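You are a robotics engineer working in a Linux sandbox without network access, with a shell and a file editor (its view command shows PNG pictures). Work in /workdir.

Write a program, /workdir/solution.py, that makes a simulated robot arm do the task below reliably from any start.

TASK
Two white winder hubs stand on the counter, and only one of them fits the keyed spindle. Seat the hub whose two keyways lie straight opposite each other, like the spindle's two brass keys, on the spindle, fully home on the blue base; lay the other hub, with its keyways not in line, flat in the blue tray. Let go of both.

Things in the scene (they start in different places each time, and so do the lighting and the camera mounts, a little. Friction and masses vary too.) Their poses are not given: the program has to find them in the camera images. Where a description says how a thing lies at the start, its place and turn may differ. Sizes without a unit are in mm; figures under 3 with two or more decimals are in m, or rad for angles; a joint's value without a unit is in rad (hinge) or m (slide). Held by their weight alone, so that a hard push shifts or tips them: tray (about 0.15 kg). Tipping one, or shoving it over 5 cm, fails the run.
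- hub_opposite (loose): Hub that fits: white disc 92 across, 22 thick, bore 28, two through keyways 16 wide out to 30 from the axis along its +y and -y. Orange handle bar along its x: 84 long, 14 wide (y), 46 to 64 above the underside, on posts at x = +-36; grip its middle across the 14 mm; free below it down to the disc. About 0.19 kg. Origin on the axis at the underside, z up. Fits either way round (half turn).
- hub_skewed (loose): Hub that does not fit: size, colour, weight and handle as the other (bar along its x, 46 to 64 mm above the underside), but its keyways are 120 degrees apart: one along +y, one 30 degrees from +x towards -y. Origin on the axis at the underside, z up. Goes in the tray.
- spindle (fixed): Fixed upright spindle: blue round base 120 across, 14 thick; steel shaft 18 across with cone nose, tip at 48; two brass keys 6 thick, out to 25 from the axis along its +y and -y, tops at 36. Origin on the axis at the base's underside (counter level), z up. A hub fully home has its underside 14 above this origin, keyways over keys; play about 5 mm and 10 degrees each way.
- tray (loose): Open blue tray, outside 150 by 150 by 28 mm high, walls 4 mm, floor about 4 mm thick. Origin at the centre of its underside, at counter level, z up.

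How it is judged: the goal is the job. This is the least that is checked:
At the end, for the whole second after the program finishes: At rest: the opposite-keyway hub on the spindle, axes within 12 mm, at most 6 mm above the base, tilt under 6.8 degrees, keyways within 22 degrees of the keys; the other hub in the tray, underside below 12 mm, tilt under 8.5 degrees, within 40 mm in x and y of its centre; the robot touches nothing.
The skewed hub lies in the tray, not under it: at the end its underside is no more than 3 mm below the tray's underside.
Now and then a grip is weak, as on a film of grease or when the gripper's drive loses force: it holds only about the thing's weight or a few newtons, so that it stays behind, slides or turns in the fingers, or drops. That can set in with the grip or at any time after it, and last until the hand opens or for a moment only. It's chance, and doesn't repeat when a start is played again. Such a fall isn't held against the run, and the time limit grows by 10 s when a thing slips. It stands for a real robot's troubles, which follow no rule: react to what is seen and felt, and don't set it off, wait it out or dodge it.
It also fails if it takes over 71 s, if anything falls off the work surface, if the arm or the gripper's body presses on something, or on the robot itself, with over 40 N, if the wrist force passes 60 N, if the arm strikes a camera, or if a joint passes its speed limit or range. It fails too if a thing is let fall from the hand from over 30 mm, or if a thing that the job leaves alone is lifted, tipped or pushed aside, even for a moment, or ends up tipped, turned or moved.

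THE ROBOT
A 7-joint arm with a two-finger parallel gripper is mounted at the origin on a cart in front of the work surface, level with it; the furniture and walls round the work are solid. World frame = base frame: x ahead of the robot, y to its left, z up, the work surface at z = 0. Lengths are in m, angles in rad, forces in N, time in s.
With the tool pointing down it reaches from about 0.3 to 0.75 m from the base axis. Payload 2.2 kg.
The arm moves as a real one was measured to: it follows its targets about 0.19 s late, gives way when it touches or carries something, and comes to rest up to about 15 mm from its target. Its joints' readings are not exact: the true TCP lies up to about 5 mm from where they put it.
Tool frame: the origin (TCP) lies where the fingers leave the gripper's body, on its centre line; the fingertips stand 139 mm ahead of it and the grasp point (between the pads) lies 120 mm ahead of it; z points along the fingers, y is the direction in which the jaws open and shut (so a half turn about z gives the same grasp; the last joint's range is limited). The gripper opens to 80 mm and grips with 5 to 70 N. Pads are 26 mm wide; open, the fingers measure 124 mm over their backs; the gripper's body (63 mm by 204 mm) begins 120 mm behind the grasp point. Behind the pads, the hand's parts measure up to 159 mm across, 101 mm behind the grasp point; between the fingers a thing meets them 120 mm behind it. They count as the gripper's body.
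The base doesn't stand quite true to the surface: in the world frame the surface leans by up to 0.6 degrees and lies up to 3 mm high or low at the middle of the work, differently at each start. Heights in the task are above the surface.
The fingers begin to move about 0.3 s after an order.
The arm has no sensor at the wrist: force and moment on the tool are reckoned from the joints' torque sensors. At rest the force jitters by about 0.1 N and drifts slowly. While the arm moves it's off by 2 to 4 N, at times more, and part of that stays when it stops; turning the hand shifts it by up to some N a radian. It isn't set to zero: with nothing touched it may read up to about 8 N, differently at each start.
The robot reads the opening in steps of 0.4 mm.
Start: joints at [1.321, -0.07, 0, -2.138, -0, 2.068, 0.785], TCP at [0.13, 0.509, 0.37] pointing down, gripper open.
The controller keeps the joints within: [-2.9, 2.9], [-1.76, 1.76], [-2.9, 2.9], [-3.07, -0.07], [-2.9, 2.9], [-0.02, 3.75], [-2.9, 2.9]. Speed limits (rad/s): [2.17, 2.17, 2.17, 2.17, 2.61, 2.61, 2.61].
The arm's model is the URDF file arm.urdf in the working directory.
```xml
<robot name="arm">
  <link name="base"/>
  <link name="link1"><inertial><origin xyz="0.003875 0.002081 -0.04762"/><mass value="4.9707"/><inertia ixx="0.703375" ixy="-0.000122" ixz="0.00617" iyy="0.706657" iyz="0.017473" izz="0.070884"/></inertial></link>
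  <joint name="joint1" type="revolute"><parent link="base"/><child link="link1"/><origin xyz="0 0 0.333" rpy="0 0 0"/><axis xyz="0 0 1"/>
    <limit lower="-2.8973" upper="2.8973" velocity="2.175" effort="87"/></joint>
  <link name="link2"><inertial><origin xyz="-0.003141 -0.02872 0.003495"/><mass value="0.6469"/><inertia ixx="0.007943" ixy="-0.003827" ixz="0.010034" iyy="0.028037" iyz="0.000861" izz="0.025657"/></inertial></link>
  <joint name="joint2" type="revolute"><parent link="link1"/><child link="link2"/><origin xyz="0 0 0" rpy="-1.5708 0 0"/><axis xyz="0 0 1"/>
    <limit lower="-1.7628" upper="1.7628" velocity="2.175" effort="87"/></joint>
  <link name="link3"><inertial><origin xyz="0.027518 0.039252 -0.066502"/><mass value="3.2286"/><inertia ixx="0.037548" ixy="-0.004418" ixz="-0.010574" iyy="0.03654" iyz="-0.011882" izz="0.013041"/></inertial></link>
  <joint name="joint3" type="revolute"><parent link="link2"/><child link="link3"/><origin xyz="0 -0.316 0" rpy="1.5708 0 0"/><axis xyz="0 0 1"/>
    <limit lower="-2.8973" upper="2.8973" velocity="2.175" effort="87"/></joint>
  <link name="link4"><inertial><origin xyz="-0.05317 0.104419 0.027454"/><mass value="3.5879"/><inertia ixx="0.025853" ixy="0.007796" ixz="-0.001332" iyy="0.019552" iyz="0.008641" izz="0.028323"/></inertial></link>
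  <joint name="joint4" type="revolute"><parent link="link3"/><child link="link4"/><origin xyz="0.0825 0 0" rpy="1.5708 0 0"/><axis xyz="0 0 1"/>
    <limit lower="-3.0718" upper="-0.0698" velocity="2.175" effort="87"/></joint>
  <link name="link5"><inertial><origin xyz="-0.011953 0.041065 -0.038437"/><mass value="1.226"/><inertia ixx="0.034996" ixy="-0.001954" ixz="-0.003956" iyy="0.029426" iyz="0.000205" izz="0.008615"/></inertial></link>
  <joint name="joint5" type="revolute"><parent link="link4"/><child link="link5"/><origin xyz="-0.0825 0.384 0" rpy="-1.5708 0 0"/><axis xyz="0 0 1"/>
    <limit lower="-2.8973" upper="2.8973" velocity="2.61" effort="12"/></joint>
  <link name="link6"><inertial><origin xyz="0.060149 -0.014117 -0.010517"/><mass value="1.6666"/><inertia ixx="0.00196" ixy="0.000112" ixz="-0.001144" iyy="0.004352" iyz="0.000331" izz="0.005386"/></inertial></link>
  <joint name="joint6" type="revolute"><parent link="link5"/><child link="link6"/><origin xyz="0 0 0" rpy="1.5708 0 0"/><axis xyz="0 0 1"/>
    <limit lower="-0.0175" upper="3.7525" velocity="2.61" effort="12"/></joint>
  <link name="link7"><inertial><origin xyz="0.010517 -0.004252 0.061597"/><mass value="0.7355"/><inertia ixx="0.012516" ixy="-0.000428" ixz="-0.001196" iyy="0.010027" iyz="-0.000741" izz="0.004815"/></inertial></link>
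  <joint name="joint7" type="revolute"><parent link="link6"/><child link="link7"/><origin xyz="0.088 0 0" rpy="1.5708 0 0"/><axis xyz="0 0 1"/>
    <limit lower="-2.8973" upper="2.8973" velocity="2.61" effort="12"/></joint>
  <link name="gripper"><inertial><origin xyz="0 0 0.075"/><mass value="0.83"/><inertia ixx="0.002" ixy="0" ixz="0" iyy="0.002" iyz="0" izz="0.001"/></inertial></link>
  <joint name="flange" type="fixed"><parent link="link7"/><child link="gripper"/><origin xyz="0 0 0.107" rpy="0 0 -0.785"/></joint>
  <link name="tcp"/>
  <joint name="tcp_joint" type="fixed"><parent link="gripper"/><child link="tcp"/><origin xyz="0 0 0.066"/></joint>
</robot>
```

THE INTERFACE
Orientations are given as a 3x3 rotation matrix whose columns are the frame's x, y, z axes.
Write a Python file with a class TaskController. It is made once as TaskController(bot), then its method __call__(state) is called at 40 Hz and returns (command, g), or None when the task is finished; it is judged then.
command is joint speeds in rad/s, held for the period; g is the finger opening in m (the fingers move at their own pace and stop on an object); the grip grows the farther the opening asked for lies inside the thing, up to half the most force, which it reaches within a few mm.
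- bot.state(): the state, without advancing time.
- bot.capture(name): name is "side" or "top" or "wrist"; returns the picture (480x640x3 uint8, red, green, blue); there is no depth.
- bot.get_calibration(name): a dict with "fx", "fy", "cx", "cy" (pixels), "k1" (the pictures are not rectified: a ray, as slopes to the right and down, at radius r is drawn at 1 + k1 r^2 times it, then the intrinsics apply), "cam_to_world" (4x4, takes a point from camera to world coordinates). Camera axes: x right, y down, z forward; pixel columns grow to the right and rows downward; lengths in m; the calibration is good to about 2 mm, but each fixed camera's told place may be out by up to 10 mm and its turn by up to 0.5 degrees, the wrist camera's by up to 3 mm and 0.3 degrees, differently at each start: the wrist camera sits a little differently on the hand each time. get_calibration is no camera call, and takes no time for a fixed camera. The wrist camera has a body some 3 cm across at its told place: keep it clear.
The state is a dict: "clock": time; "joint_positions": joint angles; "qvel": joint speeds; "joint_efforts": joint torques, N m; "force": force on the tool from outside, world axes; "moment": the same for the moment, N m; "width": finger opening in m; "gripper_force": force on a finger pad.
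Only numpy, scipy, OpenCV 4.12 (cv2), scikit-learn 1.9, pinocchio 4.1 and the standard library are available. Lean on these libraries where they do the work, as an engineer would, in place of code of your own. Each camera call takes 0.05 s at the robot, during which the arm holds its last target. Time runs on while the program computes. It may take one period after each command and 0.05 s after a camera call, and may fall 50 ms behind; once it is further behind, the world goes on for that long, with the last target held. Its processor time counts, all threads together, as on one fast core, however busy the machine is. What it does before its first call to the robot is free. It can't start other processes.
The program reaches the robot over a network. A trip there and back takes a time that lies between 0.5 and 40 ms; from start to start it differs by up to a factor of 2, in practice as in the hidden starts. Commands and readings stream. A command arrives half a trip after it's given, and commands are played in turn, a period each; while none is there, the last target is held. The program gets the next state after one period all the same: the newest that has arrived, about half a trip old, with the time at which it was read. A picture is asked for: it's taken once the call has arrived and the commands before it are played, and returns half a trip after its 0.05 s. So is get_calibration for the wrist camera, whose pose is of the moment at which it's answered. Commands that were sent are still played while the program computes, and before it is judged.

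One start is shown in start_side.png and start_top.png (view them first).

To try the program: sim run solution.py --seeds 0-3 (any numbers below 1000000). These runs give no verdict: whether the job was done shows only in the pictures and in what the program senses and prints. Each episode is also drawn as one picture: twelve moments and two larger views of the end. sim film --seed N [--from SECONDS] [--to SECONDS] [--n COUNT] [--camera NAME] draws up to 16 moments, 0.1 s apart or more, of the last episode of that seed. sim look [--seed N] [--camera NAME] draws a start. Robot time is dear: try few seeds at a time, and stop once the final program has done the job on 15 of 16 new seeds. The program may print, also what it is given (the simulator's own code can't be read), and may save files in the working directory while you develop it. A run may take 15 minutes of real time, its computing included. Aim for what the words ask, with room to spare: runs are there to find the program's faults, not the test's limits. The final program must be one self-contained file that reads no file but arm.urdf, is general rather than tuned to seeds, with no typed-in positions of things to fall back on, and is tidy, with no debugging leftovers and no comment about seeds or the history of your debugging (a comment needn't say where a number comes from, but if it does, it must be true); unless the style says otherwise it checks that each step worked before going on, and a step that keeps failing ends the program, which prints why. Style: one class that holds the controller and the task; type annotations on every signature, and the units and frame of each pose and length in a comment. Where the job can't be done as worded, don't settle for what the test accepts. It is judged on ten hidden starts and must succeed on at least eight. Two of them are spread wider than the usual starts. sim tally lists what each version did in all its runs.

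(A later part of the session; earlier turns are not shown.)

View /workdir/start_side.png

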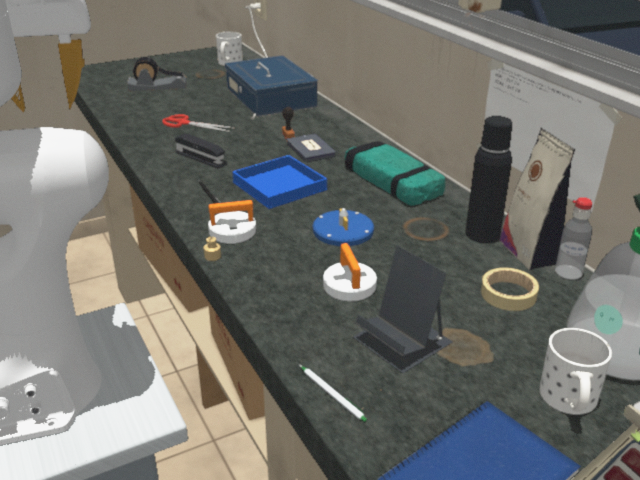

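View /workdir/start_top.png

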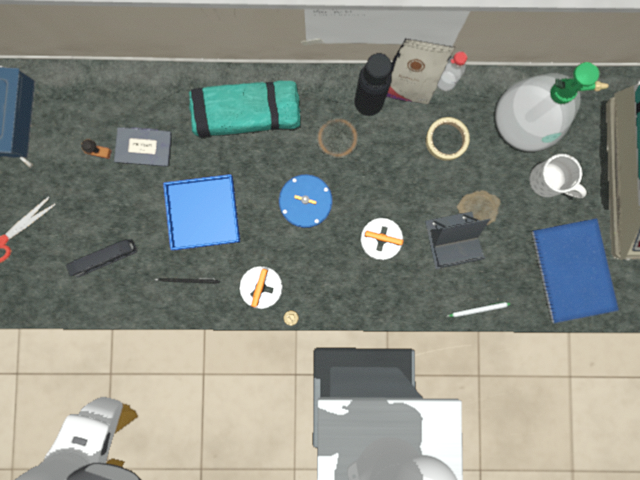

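```bash
cd /workdir; cat > solution.py <<'E'
"""Seat the hub with opposite keyways on the spindle and lay the other hub in the tray.

The top camera gives a rough layout; the wrist camera then measures each thing, and the hub in
the hand, by fitting the outline of its known shape to the picture.

Conventions: lengths in m, angles in rad, forces in N, times in s, picture coordinates in px.
A "pose" is a 4x4 matrix, in the world frame unless its comment says otherwise. The "hand" is the
tool frame moved to the grasp point. A "waypoint" is a hand pose in the world frame written as
(x, y, z, tilt about x, tilt about y, yaw), with zero tilt pointing straight down.
"""
from collections import deque
from typing import Any, Generator, Optional

import cv2
import numpy as np
import pinocchio as pin
from scipy.optimize import least_squares

Array = np.ndarray
View = dict[str, Any]  # a picture's colour channels, hidden pixels and calibration
Shape = list[tuple[Array, str]]  # convex parts, back to front: corners (m, own frame), colour
Steps = Generator[Array, None, Any]  # yields joint speeds (rad/s), one set per period


class TaskController:
    """Arm control, perception and the task, run as one generator of joint speeds."""

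    PERIOD = 0.025  # s
    LAG_PERIODS = 8  # by which the arm follows its target
    TRIM_GAIN = 3.0  # 1/s, integral action against joint friction and sag
    TRIM_LIMIT = np.array([0.02, 0.02, 0.015, 0.05, 0.05, 0.05])  # m and rad, as a waypoint
    GRASP_DEPTH = 0.120  # m, TCP to grasp point along the tool's z
    MID_YAW = np.pi / 4  # rad, hand yaw from the radial direction with joint 7 at zero
    YAW_RANGE = 2.75  # rad either side of MID_YAW
    REACH = (0.25, 0.80)  # m from the base axis, where things are looked for
    CAMERA_REACH = 0.76  # m from the base axis; the camera is kept inside where it can be
    DOWN = np.diag([1.0, -1.0, -1.0])  # hand orientation in the world at zero tilt and yaw

    OPEN = 0.040  # m, finger opening that keeps the fingers within the hub's footprint
    HOLD_WIDTH = (0.009, 0.022)  # m, finger openings that mean the handle is held
    CONTACT_FORCE = 9.0  # N upward, which ends a descent
    PRESS = 0.005  # m aimed below the surface when a hub is set down
    ATTEMPTS = 4

    # Heights, m, world frame.
    LOOK_HEIGHT = 0.170  # grasp point, for looking and for moving with an empty hand
    CARRY_HEIGHT = 0.080  # underside of a carried hub
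    CARRY_OVER_HUB = 0.110  # the same where it must pass over the other hub

    # Heights, m, above the thing's own origin.
    BAR_MIDDLE = 0.055
    BAR_TOP = 0.064
    SEAT_HEIGHT = {"spindle": 0.014, "tray": 0.004}

    GOAL = {"opposite": "spindle", "skewed": "tray"}

    # How far a fitted pose is expected to lie from its first guess: shift (m) and turn (rad)
    # along the thing's own x, y, z.
    FREE = np.array([0.05, 0.05, 0.05, 0.5, 0.5, 0.5])
    UPRIGHT = np.array([0.05, 0.05, 0.01, 1e-4, 1e-4, 0.5])
    ON_COUNTER = np.array([0.05, 0.05, 1e-5, 1e-4, 1e-4, 0.5])
    IN_FINGERS = np.array([0.02, 0.005, 0.02, 0.005, 0.1, 0.005])
    GOOD_FIT = 0.6  # share of the visible outline that must lie on edges in the picture

    def __init__(self, bot: Any) -> None:
        cv2.setNumThreads(1)
        self.bot = bot
        self.model = pin.buildModelFromUrdf("arm.urdf")
        self.data = self.model.createData()
        self.tcp = self.model.getFrameId("tcp")
        hub = [(self._cylinder(0.046, 0.0, 0.022), "white"),
               (self._box(0.084, 0.014, 0.022, self.BAR_TOP), "orange")]
        self.shapes: dict[str, Shape] = {
            "hub": hub,
            "tray": [(self._box(0.150, 0.150, 0.0, 0.028), "blue")],
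            "spindle": [(self._cylinder(0.060, 0.0, 0.014), "blue"),
                        (self._box(0.006, 0.050, 0.014, 0.036), "orange"),
                        (self._cylinder(0.009, 0.014, 0.044), "")],
        }
        self.state = bot.state()
        self.joints = np.array(self.state["joint_positions"])  # rad, the target sent so far
        hand = self._hand_pose(self.joints)
        # Pose of the wrist camera in the hand frame.
        self.mount = np.linalg.inv(hand) @ bot.get_calibration("wrist")["cam_to_world"]
        self.home = self._waypoint(hand)  # waypoint clear of the top camera's view
        self.reference = self.home.copy()  # waypoint where the hand should be
        self.trim = np.zeros(6)  # added to the reference so that the hand gets there
        self.history = deque([self.home] * self.LAG_PERIODS, maxlen=self.LAG_PERIODS)
        self.opening = self.OPEN  # m, asked of the fingers
        self.poses: dict[str, Array] = {}  # latest world pose of each thing
        self.steps = self._task()

    def __call__(self, state: dict[str, Any]) -> Optional[tuple[Array, float]]:
        self.state = state
        try:
            return next(self.steps), self.opening
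        except StopIteration:
            self._say("done: both hubs seen in place")
        except RuntimeError as reason:
            self._say(f"giving up: {reason}")
        return None

    def _say(self, text: str) -> None:
        print(f"[{self.state['clock']:5.1f} s] {text}")

    # ------------------------------------------------------------------ task

    def _task(self) -> Steps:
        yield from self._survey()
        to_do = sorted(self.GOAL, key=lambda hub: -self._route(hub, self.poses[hub])[1])
        for _ in range(self.ATTEMPTS):
            hub = to_do.pop(0)
            tries = yield from self._deliver(hub)
            if tries > 1 and not to_do:
                to_do.append(self._other(hub))  # a mishap may have disturbed it
            if not to_do:
                return
        raise RuntimeError("the hubs keep disturbing each other")

    def _survey(self) -> Steps:
        """Measure all four things and tell the hubs apart."""
        top, self.poses, hubs = self._layout()
        keyways = [self._keyway_openness(top, hub) for hub in hubs]
        rough = self.poses["tray"][:2, 3].copy()
        yield from self._look_at_goal("tray")
        bias = self.poses["tray"][:2, 3] - rough  # m, world frame: the top camera's error
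        for pose in (self.poses["spindle"], *hubs):
            pose[:2, 3] += bias
        yield from self._look_at_goal("spindle")
        for i in range(2):
            view = yield from self._look_from_above(hubs[i], np.pi)
            hubs[i] = self._find_hub(view, hubs[i], hubs[1 - i])
            if hubs[i] is None:
                raise RuntimeError("the wrist camera cannot find one of the hubs")
            keyways[i] = (keyways[i] + self._keyway_openness(view, hubs[i])) / 2
        if abs(keyways[0] - keyways[1]) < 0.25:
            raise RuntimeError("the hubs' keyways cannot be told apart")
        self.poses["skewed"], self.poses["opposite"] = (hubs[i] for i in np.argsort(keyways))

    def _deliver(self, hub: str) -> Steps:
        """Pick and place a hub until it is seen at its goal; returns how many tries it took."""
        for tries in range(self.ATTEMPTS + 1):
            yield from self._look_at_hub(hub)
            if self._at_goal(hub):
                self._say(f"the {hub} hub is in place")
                return tries
            if tries == self.ATTEMPTS:
                break
            if (yield from self._pick(hub)) and (yield from self._carry(hub)):
                yield from self._place(hub)
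            yield from self._let_go()
        raise RuntimeError(f"the {hub} hub is not in place after {self.ATTEMPTS} tries")

    def _pick(self, hub: str) -> Steps:
        """Grip the handle and lift; returns whether the hub came up firmly held."""
        pose = self.poses[hub]
        if self._tilt(pose) > 0.9:
            raise RuntimeError(f"the {hub} hub has fallen over")
        grasp = self._nearest_turn(self._waypoint(pose @ self._ideal_grip()), np.pi)
        above = grasp.copy()
        above[:3] += 0.045 * pose[:3, 2]
        yield from self._move(above, speed=0.15)
        yield from self._settle(0.004)
        if not (yield from self._move(grasp, speed=0.07, guarded=True)):
            self._say(f"the fingers met something on the way to the {hub} hub")
            return False
        yield from self._settle(0.0015)
        self.opening = 0.0
        yield from self._wait(0.8)
        if not self._holding():
            self._say(f"missed the handle of the {hub} hub")
            return False
        lifted = np.r_[grasp[:2], self.CARRY_HEIGHT + self.BAR_MIDDLE, 0.0, 0.0, grasp[5]]
        yield from self._move(lifted, speed=0.09)
        view = yield from self._capture_wrist()
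        if not self._holding():
            self._say(f"the {hub} hub stayed behind")
            return False
        grip = self._measure_grip(view)
        slip = grip @ np.linalg.inv(self._ideal_grip())
        if abs(slip[2, 3]) < 0.007 and self._tilt(slip) < 0.12:
            return True
        self._say(f"the {hub} hub slid in the fingers; setting it down to grip again")
        yield from self._lower(self._nearest_turn(self._waypoint(pose @ grip), np.pi), 0.06)
        return False

    def _carry(self, hub: str) -> Steps:
        """Bring the held hub over its goal; returns whether it is still held."""
        goal = self.GOAL[hub]
        bow, _, height = self._route(hub, self._pose(self.reference))
        target = self._nearest_turn(self._waypoint(self.poses[goal] @ self._ideal_grip()),
                                    np.pi if goal == "spindle" else np.pi / 8)
        target[2] = height + self.BAR_MIDDLE
        if height > self.CARRY_HEIGHT:
            yield from self._move(np.r_[self.reference[:2], target[2], self.reference[3:]])
        if self._holding():
            yield from self._move(target, speed=0.16, bow=bow, carrying=True)
        if not self._holding():
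            self._say(f"the {hub} hub dropped on the way")
        self.poses[hub] = self._pose(self._measured()) @ np.linalg.inv(self._ideal_grip())
        return self._holding()

    def _place(self, hub: str) -> Steps:
        """Line the held hub up with its goal and lower it until it rests there."""
        goal = self.GOAL[hub]
        hover = self.reference.copy()
        for _ in range(self.ATTEMPTS):
            view = yield from self._capture_wrist()
            if not self._holding():
                self._say(f"the {hub} hub dropped over the {goal}")
                return
            grip = self._measure_grip(view)
            held = view["hand"] @ np.linalg.inv(grip)
            self._refine_goal(view, goal, held)
            seat = self._seat(goal, held)
            target = self._waypoint(seat @ grip)
            entry = target + [0, 0, 0.046 if goal == "spindle" else 0.040, 0, 0, 0]
            yield from self._move(entry, speed=0.07)
            yield from self._settle(0.001 if goal == "spindle" else 0.004)
            gap = yield from self._lower(target, 0.04)
            self.poses[hub] = seat
            if gap < 0.006 or not self._holding():
                return
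            self._say(f"the {hub} hub stopped {gap * 1000:.0f} mm short; lifting to try again")
            yield from self._move(np.r_[target[:2], hover[2], target[3:]], speed=0.09)
        raise RuntimeError(f"the {hub} hub will not go down on the {goal}")

    def _lower(self, target: Array, speed: float) -> Steps:
        """Press down towards a waypoint (mean speed in m/s); returns the height left, m."""
        yield from self._move(target - [0, 0, self.PRESS, 0, 0, 0], speed=speed, guarded=True)
        yield from self._wait(0.35)
        return self._measured()[2] - target[2]

    def _let_go(self) -> Steps:
        """Open the fingers and draw them back along their length."""
        self.opening = self.OPEN
        yield from self._wait(0.7)
        self.reference[2] = max(self.reference[2], self._measured()[2])
        fingers = self._pose(self.reference)[:3, 2]
        clear = self.reference.copy()
        clear[:3] += fingers * max(self.LOOK_HEIGHT - clear[2], 0.0) / fingers[2]
        yield from self._move(clear, speed=0.14)

    def _holding(self) -> bool:
        return self.HOLD_WIDTH[0] < self.state["width"] < self.HOLD_WIDTH[1]

    def _other(self, hub: str) -> str:
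        return next(name for name in self.GOAL if name != hub)

    def _ideal_grip(self) -> Array:
        """Pose of the hand in the hub's frame when it holds the middle of the handle."""
        return pin.SE3(self.DOWN, np.array([0.0, 0.0, self.BAR_MIDDLE])).homogeneous

    def _seat(self, goal: str, hub_pose: Array) -> Array:
        """World pose of a hub at rest at a goal, turned as little as possible from hub_pose."""
        pose = self.poses[goal]
        yaw = self._yaw(hub_pose)
        if goal == "spindle":
            yaw += self._wrap(self._yaw(pose) - yaw, np.pi)
        return self._upright(pose[:3, 3] + [0.0, 0.0, self.SEAT_HEIGHT[goal]], yaw)

    def _at_goal(self, hub: str) -> bool:
        pose, goal = self.poses[hub], self.GOAL[hub]
        error = np.linalg.inv(self._seat(goal, pose)) @ pose
        play = 0.009 if goal == "spindle" else 0.035  # m, sideways
        return bool(np.hypot(*error[:2, 3]) < play and abs(error[2, 3]) < 0.007
                    and self._tilt(error) < 0.09 and abs(self._yaw(error)) < 0.3)

    def _route(self, hub: str, start: Array) -> tuple[Array, float, float]:
        """Plan a carry from a world pose: sideways bow (x, y), clearance, height; m, world frame.

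        The path bows towards the middle of the four things, away from the clutter round them,
        and further if that keeps the hub from passing over the other hub or the spindle.
        """
        begin, end = start[:2, 3], self.poses[self.GOAL[hub]][:2, 3]
        length = max(float(np.linalg.norm(end - begin)), 1e-6)
        inward = np.array([begin[1] - end[1], end[0] - begin[0]]) / length
        middle = np.mean([pose[:2, 3] for pose in self.poses.values()], axis=0)
        inward *= np.sign(inward @ (middle - begin))
        share = np.linspace(0.0, 1.0, 30)[:, None]
        options = []
        for size in (0.03, 0.06, 0.09):
            bow = inward * min(size, length / 3)
            path = begin + share * (end - begin) + 4 * share * (1 - share) * bow
            hub_gap, spindle_gap = (np.linalg.norm(path - self.poses[name][:2, 3], axis=1).min()
                                    for name in (self._other(hub), "spindle"))
            clearance = min(hub_gap - 0.092, spindle_gap - 0.055 if hub == "skewed" else 1.0, 0.02)
            options.append((bow, clearance,
                            self.CARRY_HEIGHT if hub_gap > 0.105 else self.CARRY_OVER_HUB))
        return max(options, key=lambda option: option[1])

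    # --------------------------------------------------------------- looking

    def _layout(self) -> tuple[View, dict[str, Array], list[Array]]:
        """The top view, with rough world poses of the tray and spindle, and of the two hubs."""
        for _ in range(self.ATTEMPTS):
            view = self._view("top")
            goals = {name: self._find_goal(view, name) for name in self.SEAT_HEIGHT}
            hubs = [self._fit(view, "hub", guess, self.ON_COUNTER, 5)
                    for guess in self._handle_guesses(view)]
            hubs = sorted((fit for fit in hubs if fit[1] > self.GOOD_FIT), key=lambda fit: -fit[1])
            if len(hubs) >= 2 and all(pose is not None for pose in goals.values()):
                return view, goals, [pose for pose, _ in hubs[:2]]
        raise RuntimeError("the top camera does not show the tray, the spindle and two hubs")

    def _look_from_above(self, pose: Array, symmetry: float) -> Steps:
        """Returns a wrist view of a thing at a world pose that repeats every symmetry rad."""
        target = np.r_[pose[:2, 3], self.LOOK_HEIGHT, 0.0, 0.0, self._yaw(pose)]
        target = self._nearest_turn(target, symmetry)
        target[:2] -= 0.02 * np.array([np.cos(target[5]), np.sin(target[5])])  # clear of the tips
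        yield from self._move(target)
        return (yield from self._capture_wrist())

    def _look_at_goal(self, goal: str) -> Steps:
        for _ in range(self.ATTEMPTS):
            view = yield from self._look_from_above(self.poses[goal],
                                                    np.pi if goal == "spindle" else np.pi / 2)
            pose, quality = self._fit(view, goal, self.poses[goal], self.UPRIGHT, 32)
            if quality > self.GOOD_FIT:
                self.poses[goal] = pose
                return
        raise RuntimeError(f"the wrist camera cannot find the {goal}")

    def _look_at_hub(self, hub: str) -> Steps:
        """Measure a hub from straight above; if it is not there, ask the top camera."""
        other = self.poses[self._other(hub)]
        for _ in range(self.ATTEMPTS):
            expected = self.poses[hub]
            view = yield from self._look_from_above(expected, np.pi)
            pose = self._find_hub(view, expected, other)
            if pose is None:
                self._say(f"lost sight of the {hub} hub; asking the top camera")
                yield from self._move(self.home)
                yield from self._wait(0.3)
                pose = self._find_hub(self._view("top"), expected, other)
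                if pose is not None:
                    self.poses[hub] = pose
                continue
            self.poses[hub] = pose
            if np.linalg.norm(pose[:2, 3] - expected[:2, 3]) < 0.05:
                self._refine_goal(view, self.GOAL[hub], pose)
                return
        raise RuntimeError(f"cannot find the {hub} hub")

    def _refine_goal(self, view: View, goal: str, hub_pose: Array) -> None:
        """Update a goal's place if a hub at a world pose is over it and enough of it shows."""
        known = self.poses[goal]
        if np.linalg.norm(hub_pose[:2, 3] - known[:2, 3]) > 0.09:
            return
        hidden = view["hidden"].copy()
        for corners, _ in self.shapes["hub"]:
            self._hide(hidden, self._project(view, hub_pose, corners), 4)
        pose, quality = self._fit({**view, "hidden": hidden}, goal, known, self.ON_COUNTER,
                                  6 if goal == "spindle" else 32)
        if quality > self.GOOD_FIT:
            # The keys are under the hub now, so the spindle keeps the turn measured before.
            turn = self._yaw(known if goal == "spindle" else pose)
            self.poses[goal] = self._upright(pose[:3, 3], turn)

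    def _measure_grip(self, view: View) -> Array:
        """Pose of the hand in the held hub's frame; the ideal one if the hub cannot be made out."""
        fits = []
        for slide, turn in ((0.0, 0.0), (0.015, 0.0), (0.005, 0.25), (0.005, -0.25)):
            slip = pin.SE3(pin.exp3(np.array([0.0, turn, 0.0])), np.array([0.0, 0.0, slide]))
            guess = view["hand"] @ slip.homogeneous @ np.linalg.inv(self._ideal_grip())
            fits.append(self._fit(view, "hub", guess, self.IN_FINGERS, 14))
            if fits[-1][1] > 0.85:
                break
        pose, quality = max(fits, key=lambda fit: fit[1])
        if quality < self.GOOD_FIT:
            self._say("cannot make out the hub in the hand; taking the grip as planned")
            return self._ideal_grip()
        return np.linalg.inv(pose) @ view["hand"]

    def _capture_wrist(self) -> Steps:
        """Wait for the arm to stand still; returns a wrist view with the fingers masked."""
        yield from self._wait(0.3)
        for _ in range(40):
            if np.abs(self.state["qvel"]).max() < 0.02:
                break
            yield from self._wait(self.PERIOD)
        view = self._view("wrist")
        view["hand"] = view["camera"] @ np.linalg.inv(self.mount)
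        # One finger's corners, m, hand frame, with y measured from its pad.
        finger = np.array([[side * x, y, z] for side in (-1, 1) for x, y, z in (
            (0.010, 0.0, 0.019), (0.010, 0.003, 0.019), (0.015, 0.027, -0.050),
            (0.015, -0.002, -0.120), (0.015, 0.042, -0.120))])
        finger[:, 1] += self.state["width"] / 2
        for side in (-1, 1):
            self._hide(view["hidden"], self._project(view, view["hand"], finger * [1, side, 1]), 6)
        return view

    # ------------------------------------------------------------ perception

    def _view(self, camera: str) -> View:
        picture = self.bot.capture(camera)
        told = self.bot.get_calibration(camera)
        red, green, blue = cv2.split(picture.astype(np.float32))
        return {
            "hsv": cv2.cvtColor(picture, cv2.COLOR_RGB2HSV),
            "white": np.minimum(np.minimum(red, green), blue),
            "orange": np.maximum(red - blue, 0),
            "blue": np.maximum(blue - red, 0),
            "hidden": np.zeros(picture.shape[:2], np.uint8),
            "camera": np.array(told["cam_to_world"]),  # world pose
            "matrix": np.array([[told["fx"], 0, told["cx"]], [0, told["fy"], told["cy"]], [0, 0, 1]]),
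            "distortion": np.array([told["k1"], 0.0, 0.0, 0.0]),
        }

    def _blobs(self, view: View, mask: Array, height: float) -> list[tuple[Array, Array, float]]:
        """Blobs within reach, laid on the plane z = height (m, world frame).

        Each gives the world pose at counter level and the sides (m, longer one first, along x) of
        its bounding rectangle, and the share of the rectangle that it fills.
        """
        blobs = []
        mask = mask & ~view["hidden"]
        for contour in cv2.findContours(mask, cv2.RETR_EXTERNAL, cv2.CHAIN_APPROX_SIMPLE)[0]:
            if cv2.contourArea(contour) < 40:
                continue
            slopes = cv2.undistortPoints(contour.astype(float), view["matrix"], view["distortion"])
            rays = np.c_[slopes[:, 0], np.ones(len(slopes))] @ view["camera"][:3, :3].T
            eye = view["camera"][:3, 3]
            points = (eye + rays * (height - eye[2]) / rays[:, 2:])[:, :2].astype(np.float32)
            centre, sides, angle = cv2.minAreaRect(points)
            if self.REACH[0] < np.hypot(*centre) < self.REACH[1]:
                yaw = np.radians(angle + 90 * (sides[1] > sides[0]))
                fill = cv2.contourArea(cv2.convexHull(points)) / (sides[0] * sides[1])
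                blobs.append((self._upright(np.r_[centre, 0.0], yaw), np.sort(sides)[::-1], fill))
        return blobs

    def _find_goal(self, view: View, goal: str) -> Optional[Array]:
        """World pose of the blue thing that best matches the tray or the spindle."""
        size, fill = (0.150, 1.0) if goal == "tray" else (0.120, np.pi / 4)  # m, share
        mask = cv2.inRange(view["hsv"], (98, 100, 50), (122, 255, 255))
        turns = (0.0,) if goal == "tray" else np.arange(6) * np.pi / 6
        fits = [self._fit(view, goal, self._upright(pose[:3, 3], self._yaw(pose) + turn),
                          self.ON_COUNTER, 5)
                for pose, sides, share in self._blobs(view, mask, 0.014)
                if np.abs(sides - size).max() < 0.02 and abs(share - fill) < 0.11
                for turn in turns]
        pose, quality = max(fits, key=lambda fit: fit[1], default=(None, 0.0))
        return pose if quality > self.GOOD_FIT else None

    def _handle_guesses(self, view: View) -> list[Array]:
        """World poses of hubs standing under each orange blob of about a handle's size."""
        mask = cv2.inRange(view["hsv"], (6, 115, 70), (30, 255, 255))
        return [pose for pose, sides, _ in self._blobs(view, mask, self.BAR_MIDDLE)
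                if 0.05 < sides[0] < 0.13 and 0.006 < sides[1] < 0.055]

    def _find_hub(self, view: View, expected: Array, other: Array) -> Optional[Array]:
        """World pose, level or leaning, of the hub nearest expected that is not the one at other."""
        guesses = sorted(self._handle_guesses(view),
                         key=lambda pose: np.linalg.norm(pose[:2, 3] - expected[:2, 3]))
        to_bar = pin.SE3(np.eye(3), np.array([0.0, 0.0, self.BAR_MIDDLE])).homogeneous
        leans = [np.eye(4)] + [
            to_bar @ pin.SE3(pin.exp3(0.4 * np.array([np.cos(way), np.sin(way), 0.0])),
                             np.array([0.0, 0.0, 0.015])).homogeneous @ np.linalg.inv(to_bar)
            for way in np.arange(8) * np.pi / 4]
        for guess in guesses[:3] + [expected]:
            if np.linalg.norm(guess[:2, 3] - other[:2, 3]) < 0.03:
                continue
            fits = []
            for lean in leans:
                fits.append(self._fit(view, "hub", guess @ lean, self.FREE, 12))
                if fits[-1][1] > 0.85:
                    break
            pose, quality = max(fits, key=lambda fit: fit[1])
            if quality > self.GOOD_FIT and np.linalg.norm(pose[:2, 3] - other[:2, 3]) > 0.03:
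                return pose
        return None

    def _keyway_openness(self, view: View, pose: Array) -> float:
        """About 1 if the hub at a world pose is open along both its +y and -y, else about 0."""
        angles = np.linspace(0.0, 2 * np.pi, 48, endpoint=False)
        ring = np.c_[np.cos(angles), np.sin(angles), np.zeros(48)]

        def brightness(points: Array) -> Array:  # points in m, hub frame
            return self._sample(view["white"], self._project(view, pose, points)[None])[0]

        disc = np.percentile(brightness(0.038 * ring[np.abs(ring[:, 1]) > 0.6] + [0, 0, 0.022]), 15)
        counter = np.median(brightness(0.062 * ring))
        slot = np.array([[x, y, 0.016] for x in (-0.002, 0.002) for y in (0.020, 0.023, 0.026)])
        brighter = max(np.median(brightness(slot * [1, side, 1])) for side in (-1, 1))
        return float(np.clip((disc - brighter) / max(disc - counter, 1.0), 0.0, 1.0))

    def _fit(self, view: View, thing: str, guess: Array, spread: Array,
             search: int) -> tuple[Array, float]:
        """Fit a thing's outline to the picture's edges, within search px of a guessed world pose.

        Returns the world pose and the share of the visible outline that lies on an edge.
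        """
        def moved(change: Array) -> Array:  # change: shift (m) and turn (rad) in the thing's frame
            return guess @ pin.SE3(pin.exp3(change[3:]), change[:3]).homogeneous

        def misses(change: Array) -> Array:  # px, across the outline
            return np.sum((self._project(view, moved(change), points) - edges) * normals, axis=1)

        def residuals(change: Array) -> Array:  # squares to a Cauchy loss, plus the prior
            miss = misses(change) * 4 / reach
            return np.r_[np.sign(miss) * np.sqrt(np.log1p(miss ** 2)) * reach / 4, change / spread]

        change = np.zeros(6)
        for reach in (search, max(search // 2, 4), 4, 3):
            points, normals, edges, visible = self._match_edges(view, thing, moved(change), reach)
            if len(points) < 15:
                return guess, 0.0
            change = least_squares(residuals, change, method="lm", x_scale=spread, ftol=1e-3,
                                   max_nfev=80).x
        return moved(change), float(np.sum(np.abs(misses(change)) < 1.2) / visible)

    def _match_edges(self, view: View, thing: str, pose: Array,
                     reach: int) -> tuple[Array, Array, Array, int]:
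        """Search reach px either side of the outline of a thing at a world pose for its edges.

        Returns the outline points that found one (m, own frame), their outward normals and the
        edges (px), and the number of outline points in sight.
        """
        hidden = view["hidden"].copy()
        offsets = np.arange(-reach - 2, reach + 2.1, 0.5)
        found, visible = [], 0
        for corners, colour in reversed(self.shapes[thing]):
            corner_pixels = self._project(view, pose, corners)
            if colour:
                points, normals = self._outline(corners, corner_pixels)
                pixels = self._project(view, pose, points)
                lines = pixels[:, None] + offsets[:, None] * normals[:, None]
                blocked = self._sample(hidden, lines, outside=255) > 0
                in_sight = ~blocked[:, len(offsets) // 2]
                if thing == "hub" and colour == "orange":  # the handle is open under its bar
                    in_sight &= (points[:, 2] > 0.045) | (np.abs(points[:, 0]) > 0.031)
                level = self._sample(view[colour], lines)
                # A ratio picks the edge, as it outdoes a shadow's; a difference then centres it.
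                ratio = (level[:, :-6] + 15) / (level[:, 6:] + 15)
                ratio[blocked[:, :-6] | blocked[:, 6:]] = 0
                near = np.clip(ratio.argmax(axis=1)[:, None] + np.arange(-2, 7), 0, len(offsets) - 2)
                fall = np.maximum(np.take_along_axis(-np.diff(level), near, axis=1), 1e-3) ** 2
                shift = np.sum(fall * (offsets[near] + 0.25), axis=1) / fall.sum(axis=1)
                keep = in_sight & (ratio.max(axis=1) > 1.3)
                found.append(np.c_[points, normals, pixels + shift[:, None] * normals][keep])
                visible += int(in_sight.sum())
            self._hide(hidden, corner_pixels, 2)
        rows = np.vstack(found)
        return rows[:, :3], rows[:, 3:5], rows[:, 5:], visible

    @staticmethod
    def _outline(corners: Array, pixels: Array) -> tuple[Array, Array]:
        """Points (m, own frame) round a convex part's silhouette, with outward picture normals."""
        hull = cv2.convexHull(pixels.astype(np.float32), returnPoints=False)[:, 0]
        loop = np.r_[hull, hull[0]]
        sides = np.diff(pixels[loop], axis=0)
        lengths = np.maximum(np.linalg.norm(sides, axis=1), 1e-9)
        stations = np.r_[0.0, np.cumsum(lengths)]
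        samples = (np.arange(90) + 0.5) / 90 * stations[-1]
        points = np.column_stack([np.interp(samples, stations, axis) for axis in corners[loop].T])
        normals = sides[:, ::-1] * [1, -1] / lengths[:, None]
        return points, normals[np.searchsorted(stations, samples) - 1]

    @staticmethod
    def _project(view: View, pose: Array, points: Array) -> Array:
        """Pixels of points (m, own frame) of a thing at a world pose."""
        in_camera = np.linalg.solve(view["camera"], pose)
        return cv2.projectPoints(np.ascontiguousarray(points), pin.log3(in_camera[:3, :3]),
                                 in_camera[:3, 3], view["matrix"], view["distortion"])[0][:, 0]

    @staticmethod
    def _sample(image: Array, pixels: Array, outside: int = 0) -> Array:
        return cv2.remap(image, pixels.astype(np.float32), None, cv2.INTER_LINEAR,
                         borderValue=outside)

    @staticmethod
    def _hide(mask: Array, pixels: Array, margin: int) -> None:
        """Mark the convex hull of pixels, grown by margin px, in the mask."""
        hull = cv2.convexHull(np.clip(pixels, -5000, 5000).round().astype(np.int32))
        cv2.fillConvexPoly(mask, hull, 255)
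        cv2.polylines(mask, [hull], True, 255, 2 * margin)

    @staticmethod
    def _box(length: float, width: float, bottom: float, top: float) -> Array:
        """Corners of a box centred on the z axis; m, own frame."""
        return np.array([[x * length / 2, y * width / 2, z]
                         for x in (-1, 1) for y in (-1, 1) for z in (bottom, top)])

    @staticmethod
    def _cylinder(radius: float, bottom: float, top: float) -> Array:
        """Rim points of a cylinder round the z axis; m, own frame."""
        return np.array([[radius * np.cos(angle), radius * np.sin(angle), z]
                         for angle in np.arange(36) * np.pi / 18 for z in (bottom, top)])

    # ---------------------------------------------------------------- motion

    def _move(self, target: Array, speed: float = 0.25, bow: Optional[Array] = None,
              guarded: bool = False, carrying: bool = False) -> Steps:
        """Go smoothly to a waypoint at a mean speed (m/s), bowed by (x, y) (m, world frame).

        A guarded move stops on contact, a carrying one on losing the hub; returns whether the
        move ran to its end.
        """
        start = self.reference.copy()
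        way = target - start
        swing = np.r_[np.zeros(2) if bow is None else bow, np.zeros(4)]
        wrist_turn = way[5] - np.arctan2(target[1], target[0]) + np.arctan2(start[1], start[0])
        duration = max((np.linalg.norm(way[:3]) + np.linalg.norm(swing)) / speed,
                       abs(wrist_turn) / 0.95, np.linalg.norm(way[3:5]) / 0.4, 0.4)
        resting_force = self.state["force"][2]
        trimmed = np.array([1, 1, not guarded, 1, 1, 1])
        for time in np.linspace(0.0, 1.0, int(duration / self.PERIOD) + 1)[1:]:
            if guarded and self.state["force"][2] - resting_force > self.CONTACT_FORCE:
                self.reference[2] = max(self.reference[2], self._measured()[2] - self.PRESS)
                return False
            if carrying and not self._holding():
                return False
            share = time ** 3 * (10 - 15 * time + 6 * time ** 2)
            self.reference = start + share * way + 4 * share * (1 - share) * swing
            yield self._follow(trimmed)
        return True

    def _settle(self, tolerance: float) -> Steps:
        """Trim until the hand is within tolerance (m) of the reference, or a while has passed."""
        limits = np.r_[tolerance, tolerance, 0.002, 0.015, 0.015, 0.015]
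        calm = 0
        for _ in range(int(2.0 / self.PERIOD)):
            calm = calm + 1 if np.all(np.abs(self.reference - self._measured()) < limits) else 0
            if calm == 4:
                return
            yield self._follow(np.ones(6))

    def _wait(self, duration: float) -> Steps:
        for _ in range(round(duration / self.PERIOD)):
            yield self._follow(np.zeros(6))

    def _follow(self, trimmed: Array) -> Array:
        """Joint speeds (rad/s) that follow the reference, trimming the flagged waypoint axes."""
        error = self.history[0] - self._measured()
        travel = np.abs(self.reference - self.history[0])
        self.history.append(self.reference.copy())
        if travel[:2].max() > 0.012 or travel[5] > 0.06:
            self.trim *= 0.95  # the error of a quick move is lag, and the old trim goes stale
        else:
            error[2] *= travel[2] < 0.006
            self.trim += self.TRIM_GAIN * self.PERIOD * error * trimmed
            self.trim = np.clip(self.trim, -self.TRIM_LIMIT, self.TRIM_LIMIT)
        joints = self._solve_joints(self._pose(self.reference + self.trim))
        speeds = (joints - self.joints) / self.PERIOD
        speeds /= max(1.0, np.max(np.abs(speeds) / (0.8 * self.model.velocityLimit)))
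        self.joints = self.joints + speeds * self.PERIOD
        return speeds

    def _solve_joints(self, hand: Array) -> Array:
        """Joint angles (rad) near the present target that put the hand at a world pose."""
        tcp = hand[:3, 3] - self.GRASP_DEPTH * hand[:3, 2]
        joints = self.joints.copy()
        for _ in range(2):
            jacobian = pin.computeFrameJacobian(self.model, self.data, joints, self.tcp,
                                                pin.LOCAL_WORLD_ALIGNED)
            now = pin.updateFramePlacement(self.model, self.data, self.tcp)
            error = np.r_[tcp - now.translation, pin.log3(hand[:3, :3] @ now.rotation.T)]
            elbow_up = -0.2 * joints[2] * np.eye(7)[2]
            damped = jacobian @ jacobian.T + 1e-4 * np.eye(6)
            joints += elbow_up + jacobian.T @ np.linalg.solve(damped, error - jacobian @ elbow_up)
        return np.clip(joints, self.model.lowerPositionLimit + 0.05,
                       self.model.upperPositionLimit - 0.05)

    def _nearest_turn(self, waypoint: Array, symmetry: float) -> Array:
        """The waypoint turned by the multiple of symmetry (rad) that suits the wrist and camera."""
        radial = np.arctan2(waypoint[1], waypoint[0])
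        yaws = waypoint[5] + symmetry * np.arange(-8, 9)
        yaws = yaws[np.abs(yaws - radial - self.MID_YAW) < self.YAW_RANGE]
        cameras = waypoint[:2] + self.mount[0, 3] * np.c_[np.cos(yaws), np.sin(yaws)]
        cost = (np.abs(yaws - self.reference[5]) + 0.5 * np.abs(yaws - radial)
                + 10 * (np.linalg.norm(cameras, axis=1) > self.CAMERA_REACH))
        return np.r_[waypoint[:5], yaws[np.argmin(cost)]]

    # -------------------------------------------------------------- geometry

    def _hand_pose(self, joints: Array) -> Array:
        """World pose of the hand at joint angles (rad)."""
        pin.framesForwardKinematics(self.model, self.data, joints)
        pose = self.data.oMf[self.tcp].homogeneous
        pose[:3, 3] += self.GRASP_DEPTH * pose[:3, 2]
        return pose

    def _measured(self) -> Array:
        """Waypoint of the hand by the joint readings."""
        return self._waypoint(self._hand_pose(np.array(self.state["joint_positions"])))

    def _waypoint(self, hand: Array) -> Array:
        """Waypoint of a world hand pose, with the yaw unwrapped into joint 7's range."""
        tilt = pin.Quaternion.FromTwoVectors(np.array([0.0, 0.0, -1.0]), hand[:3, 2].copy()).matrix()
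        middle = np.arctan2(hand[1, 3], hand[0, 3]) + self.MID_YAW
        yaw = middle + self._wrap(self._yaw(tilt.T @ hand[:3, :3]) - middle, 2 * np.pi)
        return np.r_[hand[:3, 3], pin.log3(tilt)[:2], yaw]

    def _pose(self, waypoint: Array) -> Array:
        """World hand pose of a waypoint."""
        pose = self._upright(waypoint[:3], waypoint[5])
        pose[:3, :3] = pin.exp3(np.r_[waypoint[3:5], 0.0]) @ pose[:3, :3] @ self.DOWN
        return pose

    @staticmethod
    def _upright(position: Array, yaw: float) -> Array:
        """World pose with z up at a position (m, world frame) and yaw (rad)."""
        return pin.SE3(pin.exp3(np.array([0.0, 0.0, yaw])), np.array(position)).homogeneous

    @staticmethod
    def _yaw(pose: Array) -> float:
        """Heading (rad) of a pose's x axis in its parent frame."""
        return float(np.arctan2(pose[1, 0], pose[0, 0]))

    @staticmethod
    def _tilt(pose: Array) -> float:
        """Angle (rad) between a pose's z axis and its parent frame's."""
        return float(np.arccos(np.clip(pose[2, 2], -1.0, 1.0)))

    @staticmethod
    def _wrap(angle: float, period: float) -> float:
        """The angle (rad) brought within half a period of zero."""
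        return (angle + period / 2) % period - period / 2
E
cat > off.py <<'E'
import pickle,cv2,numpy as np,time
from solution import TaskController as T
np.set_printoptions(precision=4,suppress=True,linewidth=200)
log,sh=pickle.load(open('d/p1.pkl','rb'))
class Bot:
    im=None;c=sh[2][2];st=dict(log[0][0])
    def state(s): return s.st
    def capture(s,n): return s.im
    def get_calibration(s,n): return s.c
def draw(c,v,im,thing,pose):
    p,n,e,_=c._match_edges(v,thing,pose,3)
    for corners,col in c.shapes[thing]:
        cv2.polylines(im,[cv2.convexHull((c._project(v,pose,corners)*3+1).round().astype(np.int32))],True,(255,0,255),1)
    for x in e: cv2.circle(im,tuple((x*3+1).round().astype(int)),1,(0,255,0),-1)
b=Bot(); c=T(b); c.mount=np.linalg.inv(sh[2][3]@np.array([[1,0,0,0],[0,1,0,0],[0,0,1,.12],[0,0,0,1]]))@sh[2][2]['cam_to_world']
if __name__=='__main__':
  b.c=sh[0][2]
  for f in [f'pics/look_{i}.png' for i in range(1,9)]+[f'd/top_{s}.png' for s in range(8,44)]:
    b.im=cv2.imread(f)[...,::-1].copy(); t=time.process_time()
    try:
        v,g,h=c._layout(); dt=time.process_time()-t
        print(f,'%.2f'%dt,[round(c._keyway_openness(v,x),2) for x in h],[round(c._fit(v,'hub',x,c.ON_COUNTER,4)[1],2) for x in h],[round(c._fit(v,k,x,c.ON_COUNTER,4)[1],2) for k,x in g.items()],g['spindle'][:2,3],round(np.degrees(c._wrap(c._yaw(g['spindle']),np.pi))),len(c._handle_guesses(v)))
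    except RuntimeError as e: print(f,e)
  b.im=sh[0][1]; v,g,h=c._layout(); out=[]
  for i in range(2,10):
    b.im,b.c=sh[i][1:3]; c.state['width']={8:.03,9:0.}.get(i,.08)
    gen=c._capture_wrist()
    try:
        while 1: next(gen)
    except StopIteration as e: v=e.value
    im=cv2.resize(b.im[...,::-1],None,fx=3,fy=3,interpolation=cv2.INTER_CUBIC)
    cv2.drawContours(im,[x*3 for x in cv2.findContours(v['hidden'],0,1)[0]],-1,(0,0,255),2)
    t=time.process_time()
    if i<5: k='tray' if i==2 else 'spindle'; p,q=c._fit(v,k,g[k],c.UPRIGHT,32)
    else:
        k='hub'; hh=sorted(h,key=lambda x:np.linalg.norm(x[:2,3]-v['hand'][:2,3])); p=c._find_hub(v,*hh); q=(c._fit(v,k,p,c.FREE,4)[1],c._keyway_openness(v,p))
    print(i,k,p[:3,3],p[:2,2],c._yaw(p),q,time.process_time()-t); draw(c,v,im,k,p); out.append(im[440:1100,600:1260])
  cv2.imwrite('m.png',np.vstack([np.hstack(out[:3]),np.hstack([out[3],out[5],out[6]])]))
E
OMP_NUM_THREADS=1 python3 off.py
```

View /workdir/m.png

```text
pics/look_1.png 0.27 [0.0, 1.0] [0.99, 0.99] [0.95, 1.0] [0.6195 0.0313] -29 3
pics/look_2.png 0.25 [0.0, 0.98] [0.99, 0.98] [0.98, 1.0] [0.6839 0.1386] 27 3
pics/look_3.png 0.33 [1.0, 0.0] [0.96, 0.89] [0.92, 1.0] [0.6465 0.0689] -26 3
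pics/look_4.png 0.48 [1.0, 0.0] [0.96, 0.87] [0.86, 1.0] [0.7059 0.027 ] 9 3
pics/look_5.png 0.30 [0.0, 0.99] [0.93, 0.92] [0.98, 1.0] [0.6082 0.0874] -23 3
pics/look_6.png 0.37 [1.0, 0.0] [0.94, 0.93] [0.85, 0.99] [0.6589 0.0588] -11 3
pics/look_7.png 0.36 [0.0, 1.0] [0.92, 0.88] [0.85, 1.0] [0.6745 0.0028] -8 3
pics/look_8.png 0.23 [0.0, 1.0] [0.94, 0.82] [0.98, 0.74] [0.5997 0.0843] -13 3
d/top_8.png 0.45 [0.0, 1.0] [0.96, 0.94] [0.9, 1.0] [0.7033 0.1583] 23 3
d/top_9.png 0.33 [0.0, 1.0] [0.98, 0.88] [0.98, 1.0] [0.587  0.1227] 16 3
d/top_10.png 0.51 [0.0, 1.0] [0.87, 0.79] [0.9, 1.0] [0.6855 0.1604] -23 3
d/top_11.png 0.28 [1.0, 0.0] [0.96, 0.94] [0.97, 1.0] [ 0.5798 -0.0172] -27 3
d/top_12.png 0.41 [1.0, 0.0] [0.96, 0.92] [0.87, 1.0] [0.6471 0.2858] -16 3
d/top_13.png 0.31 [1.0, 0.0] [0.99, 0.83] [0.97, 1.0] [0.6606 0.2416] -14 3
d/top_14.png 0.27 [1.0, 0.0] [0.97, 0.92] [0.98, 1.0] [ 0.6573 -0.0237] 22 3
d/top_15.png 0.21 [1.0, 0.0] [0.98, 0.97] [0.93, 1.0] [0.7194 0.0486] -26 2
d/top_16.png 0.38 [0.0, 0.94] [0.96, 0.81] [0.94, 1.0] [0.5545 0.0393] -5 3
d/top_17.png 0.31 [1.0, 0.0] [0.99, 0.9] [0.98, 1.0] [0.6151 0.0019] -6 3
d/top_18.png 0.24 [0.99, 0.0] [0.98, 0.9] [0.92, 1.0] [0.6309 0.1812] -20 3
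d/top_19.png 0.41 [1.0, 0.0] [0.88, 0.84] [0.87, 0.83] [0.6999 0.1715] -28 2
d/top_20.png 0.24 [1.0, 0.0] [0.89, 0.88] [0.99, 1.0] [0.6067 0.0407] 3 3
d/top_21.png 0.41 [0.0, 1.0] [0.95, 0.82] [0.94, 0.99] [0.5971 0.1671] -26 3
d/top_22.png 0.38 [1.0, 0.0] [0.93, 0.86] [0.91, 1.0] [0.6339 0.061 ] 5 3
d/top_23.png 0.30 [0.0, 1.0] [0.93, 0.9] [0.98, 1.0] [0.5773 0.0973] -24 3
d/top_24.png 0.26 [0.0, 1.0] [0.99, 0.98] [0.87, 1.0] [ 0.6795 -0.0146] 4 3
d/top_25.png 0.34 [0.0, 1.0] [0.98, 0.94] [0.93, 1.0] [0.6662 0.0843] -5 2
d/top_26.png 0.33 [1.0, 0.0] [0.96, 0.94] [0.88, 1.0] [0.7091 0.108 ] 9 3
d/top_27.png 0.37 [1.0, 0.0] [0.96, 0.85] [0.88, 1.0] [0.7122 0.0412] -17 3
d/top_28.png 0.24 [1.0, 0.0] [0.96, 0.89] [0.98, 1.0] [0.5723 0.1289] -25 3
d/top_29.png 0.28 [1.0, 0.0] [0.9, 0.9] [0.93, 1.0] [0.6191 0.0965] -16 3
d/top_30.png 0.29 [0.0, 0.98] [0.89, 0.81] [0.9, 1.0] [0.6634 0.1864] 1 3
d/top_31.png 0.25 [0.01, 1.0] [0.96, 0.95] [0.86, 1.0] [0.6577 0.0203] -5 3
d/top_32.png 0.26 [0.95, 0.0] [0.96, 0.86] [0.87, 1.0] [0.691  0.0727] -19 3
d/top_33.png 0.23 [1.0, 0.0] [0.87, 0.87] [0.89, 1.0] [ 0.6427 -0.0098] -12 3
d/top_34.png 0.18 [0.0, 1.0] [0.91, 0.83] [0.99, 1.0] [0.5318 0.1705] 12 2
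d/top_35.png 0.24 [0.0, 0.97] [0.95, 0.95] [0.9, 1.0] [0.6724 0.1157] 29 2
d/top_36.png 0.22 [1.0, 0.0] [0.99, 0.88] [0.96, 1.0] [0.6296 0.0735] -2 3
d/top_37.png 0.20 [0.0, 1.0] [0.96, 0.9] [0.99, 1.0] [0.561  0.1709] 9 3
d/top_38.png 0.15 [0.0, 1.0] [0.99, 0.9] [0.95, 1.0] [0.6098 0.0523] 7 3
d/top_39.png 0.19 [0.0, 0.99] [0.91, 0.85] [0.97, 1.0] [0.6235 0.1509] -12 3
d/top_40.png 0.20 [1.0, 0.0] [0.93, 0.91] [0.96, 1.0] [0.6731 0.122 ] -26 3
d/top_41.png 0.26 [0.0, 0.92] [0.95, 0.83] [0.99, 1.0] [0.6198 0.0944] 20 3
d/top_42.png 0.24 [0.0, 1.0] [0.97, 0.95] [0.93, 1.0] [0.6396 0.1772] 7 2
d/top_43.png 0.19 [1.0, 0.0] [0.98, 0.88] [0.98, 1.0] [0.6243 0.0773] 21 3
2 tray [0.5494 0.4171 0.009 ] [-0. -0.] 1.6438506864781972 1.0 0.026153009000001504
3 spindle [0.6118 0.029  0.0036] [ 0. -0.] 2.6665221953716185 0.7746478873239436 0.035828775000002366
4 spindle [0.6119 0.0293 0.0033] [ 0. -0.] 2.6696521718556188 0.7794117647058824 0.04215321699999919
5 hub [0.4044 0.1345 0.0022] [ 0.005  -0.0117] 2.4348731981364926 (0.9137931034482759, 0.8618212342262268) 0.05473720500000212
6 hub [0.5488 0.2169 0.0034] [0.0279 0.0063] 0.8038431370385094 (0.8926174496644296, 0.0) 0.0873854819999984
7 hub [0.5489 0.2172 0.0034] [0.0238 0.0022] 0.8047661587825733 (0.8503401360544217, 0.0) 0.09479936500000008
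8 hub [0.549  0.2172 0.0047] [0.0347 0.0114] 0.8080213292760164 (0.8347107438016529, 0.0) 0.37548633900000183
9 hub [0.5494 0.2177 0.0052] [-0.0159 -0.0751] 0.828603350499332 (0.8481012658227848, 0.0) 0.5993216990000008
```

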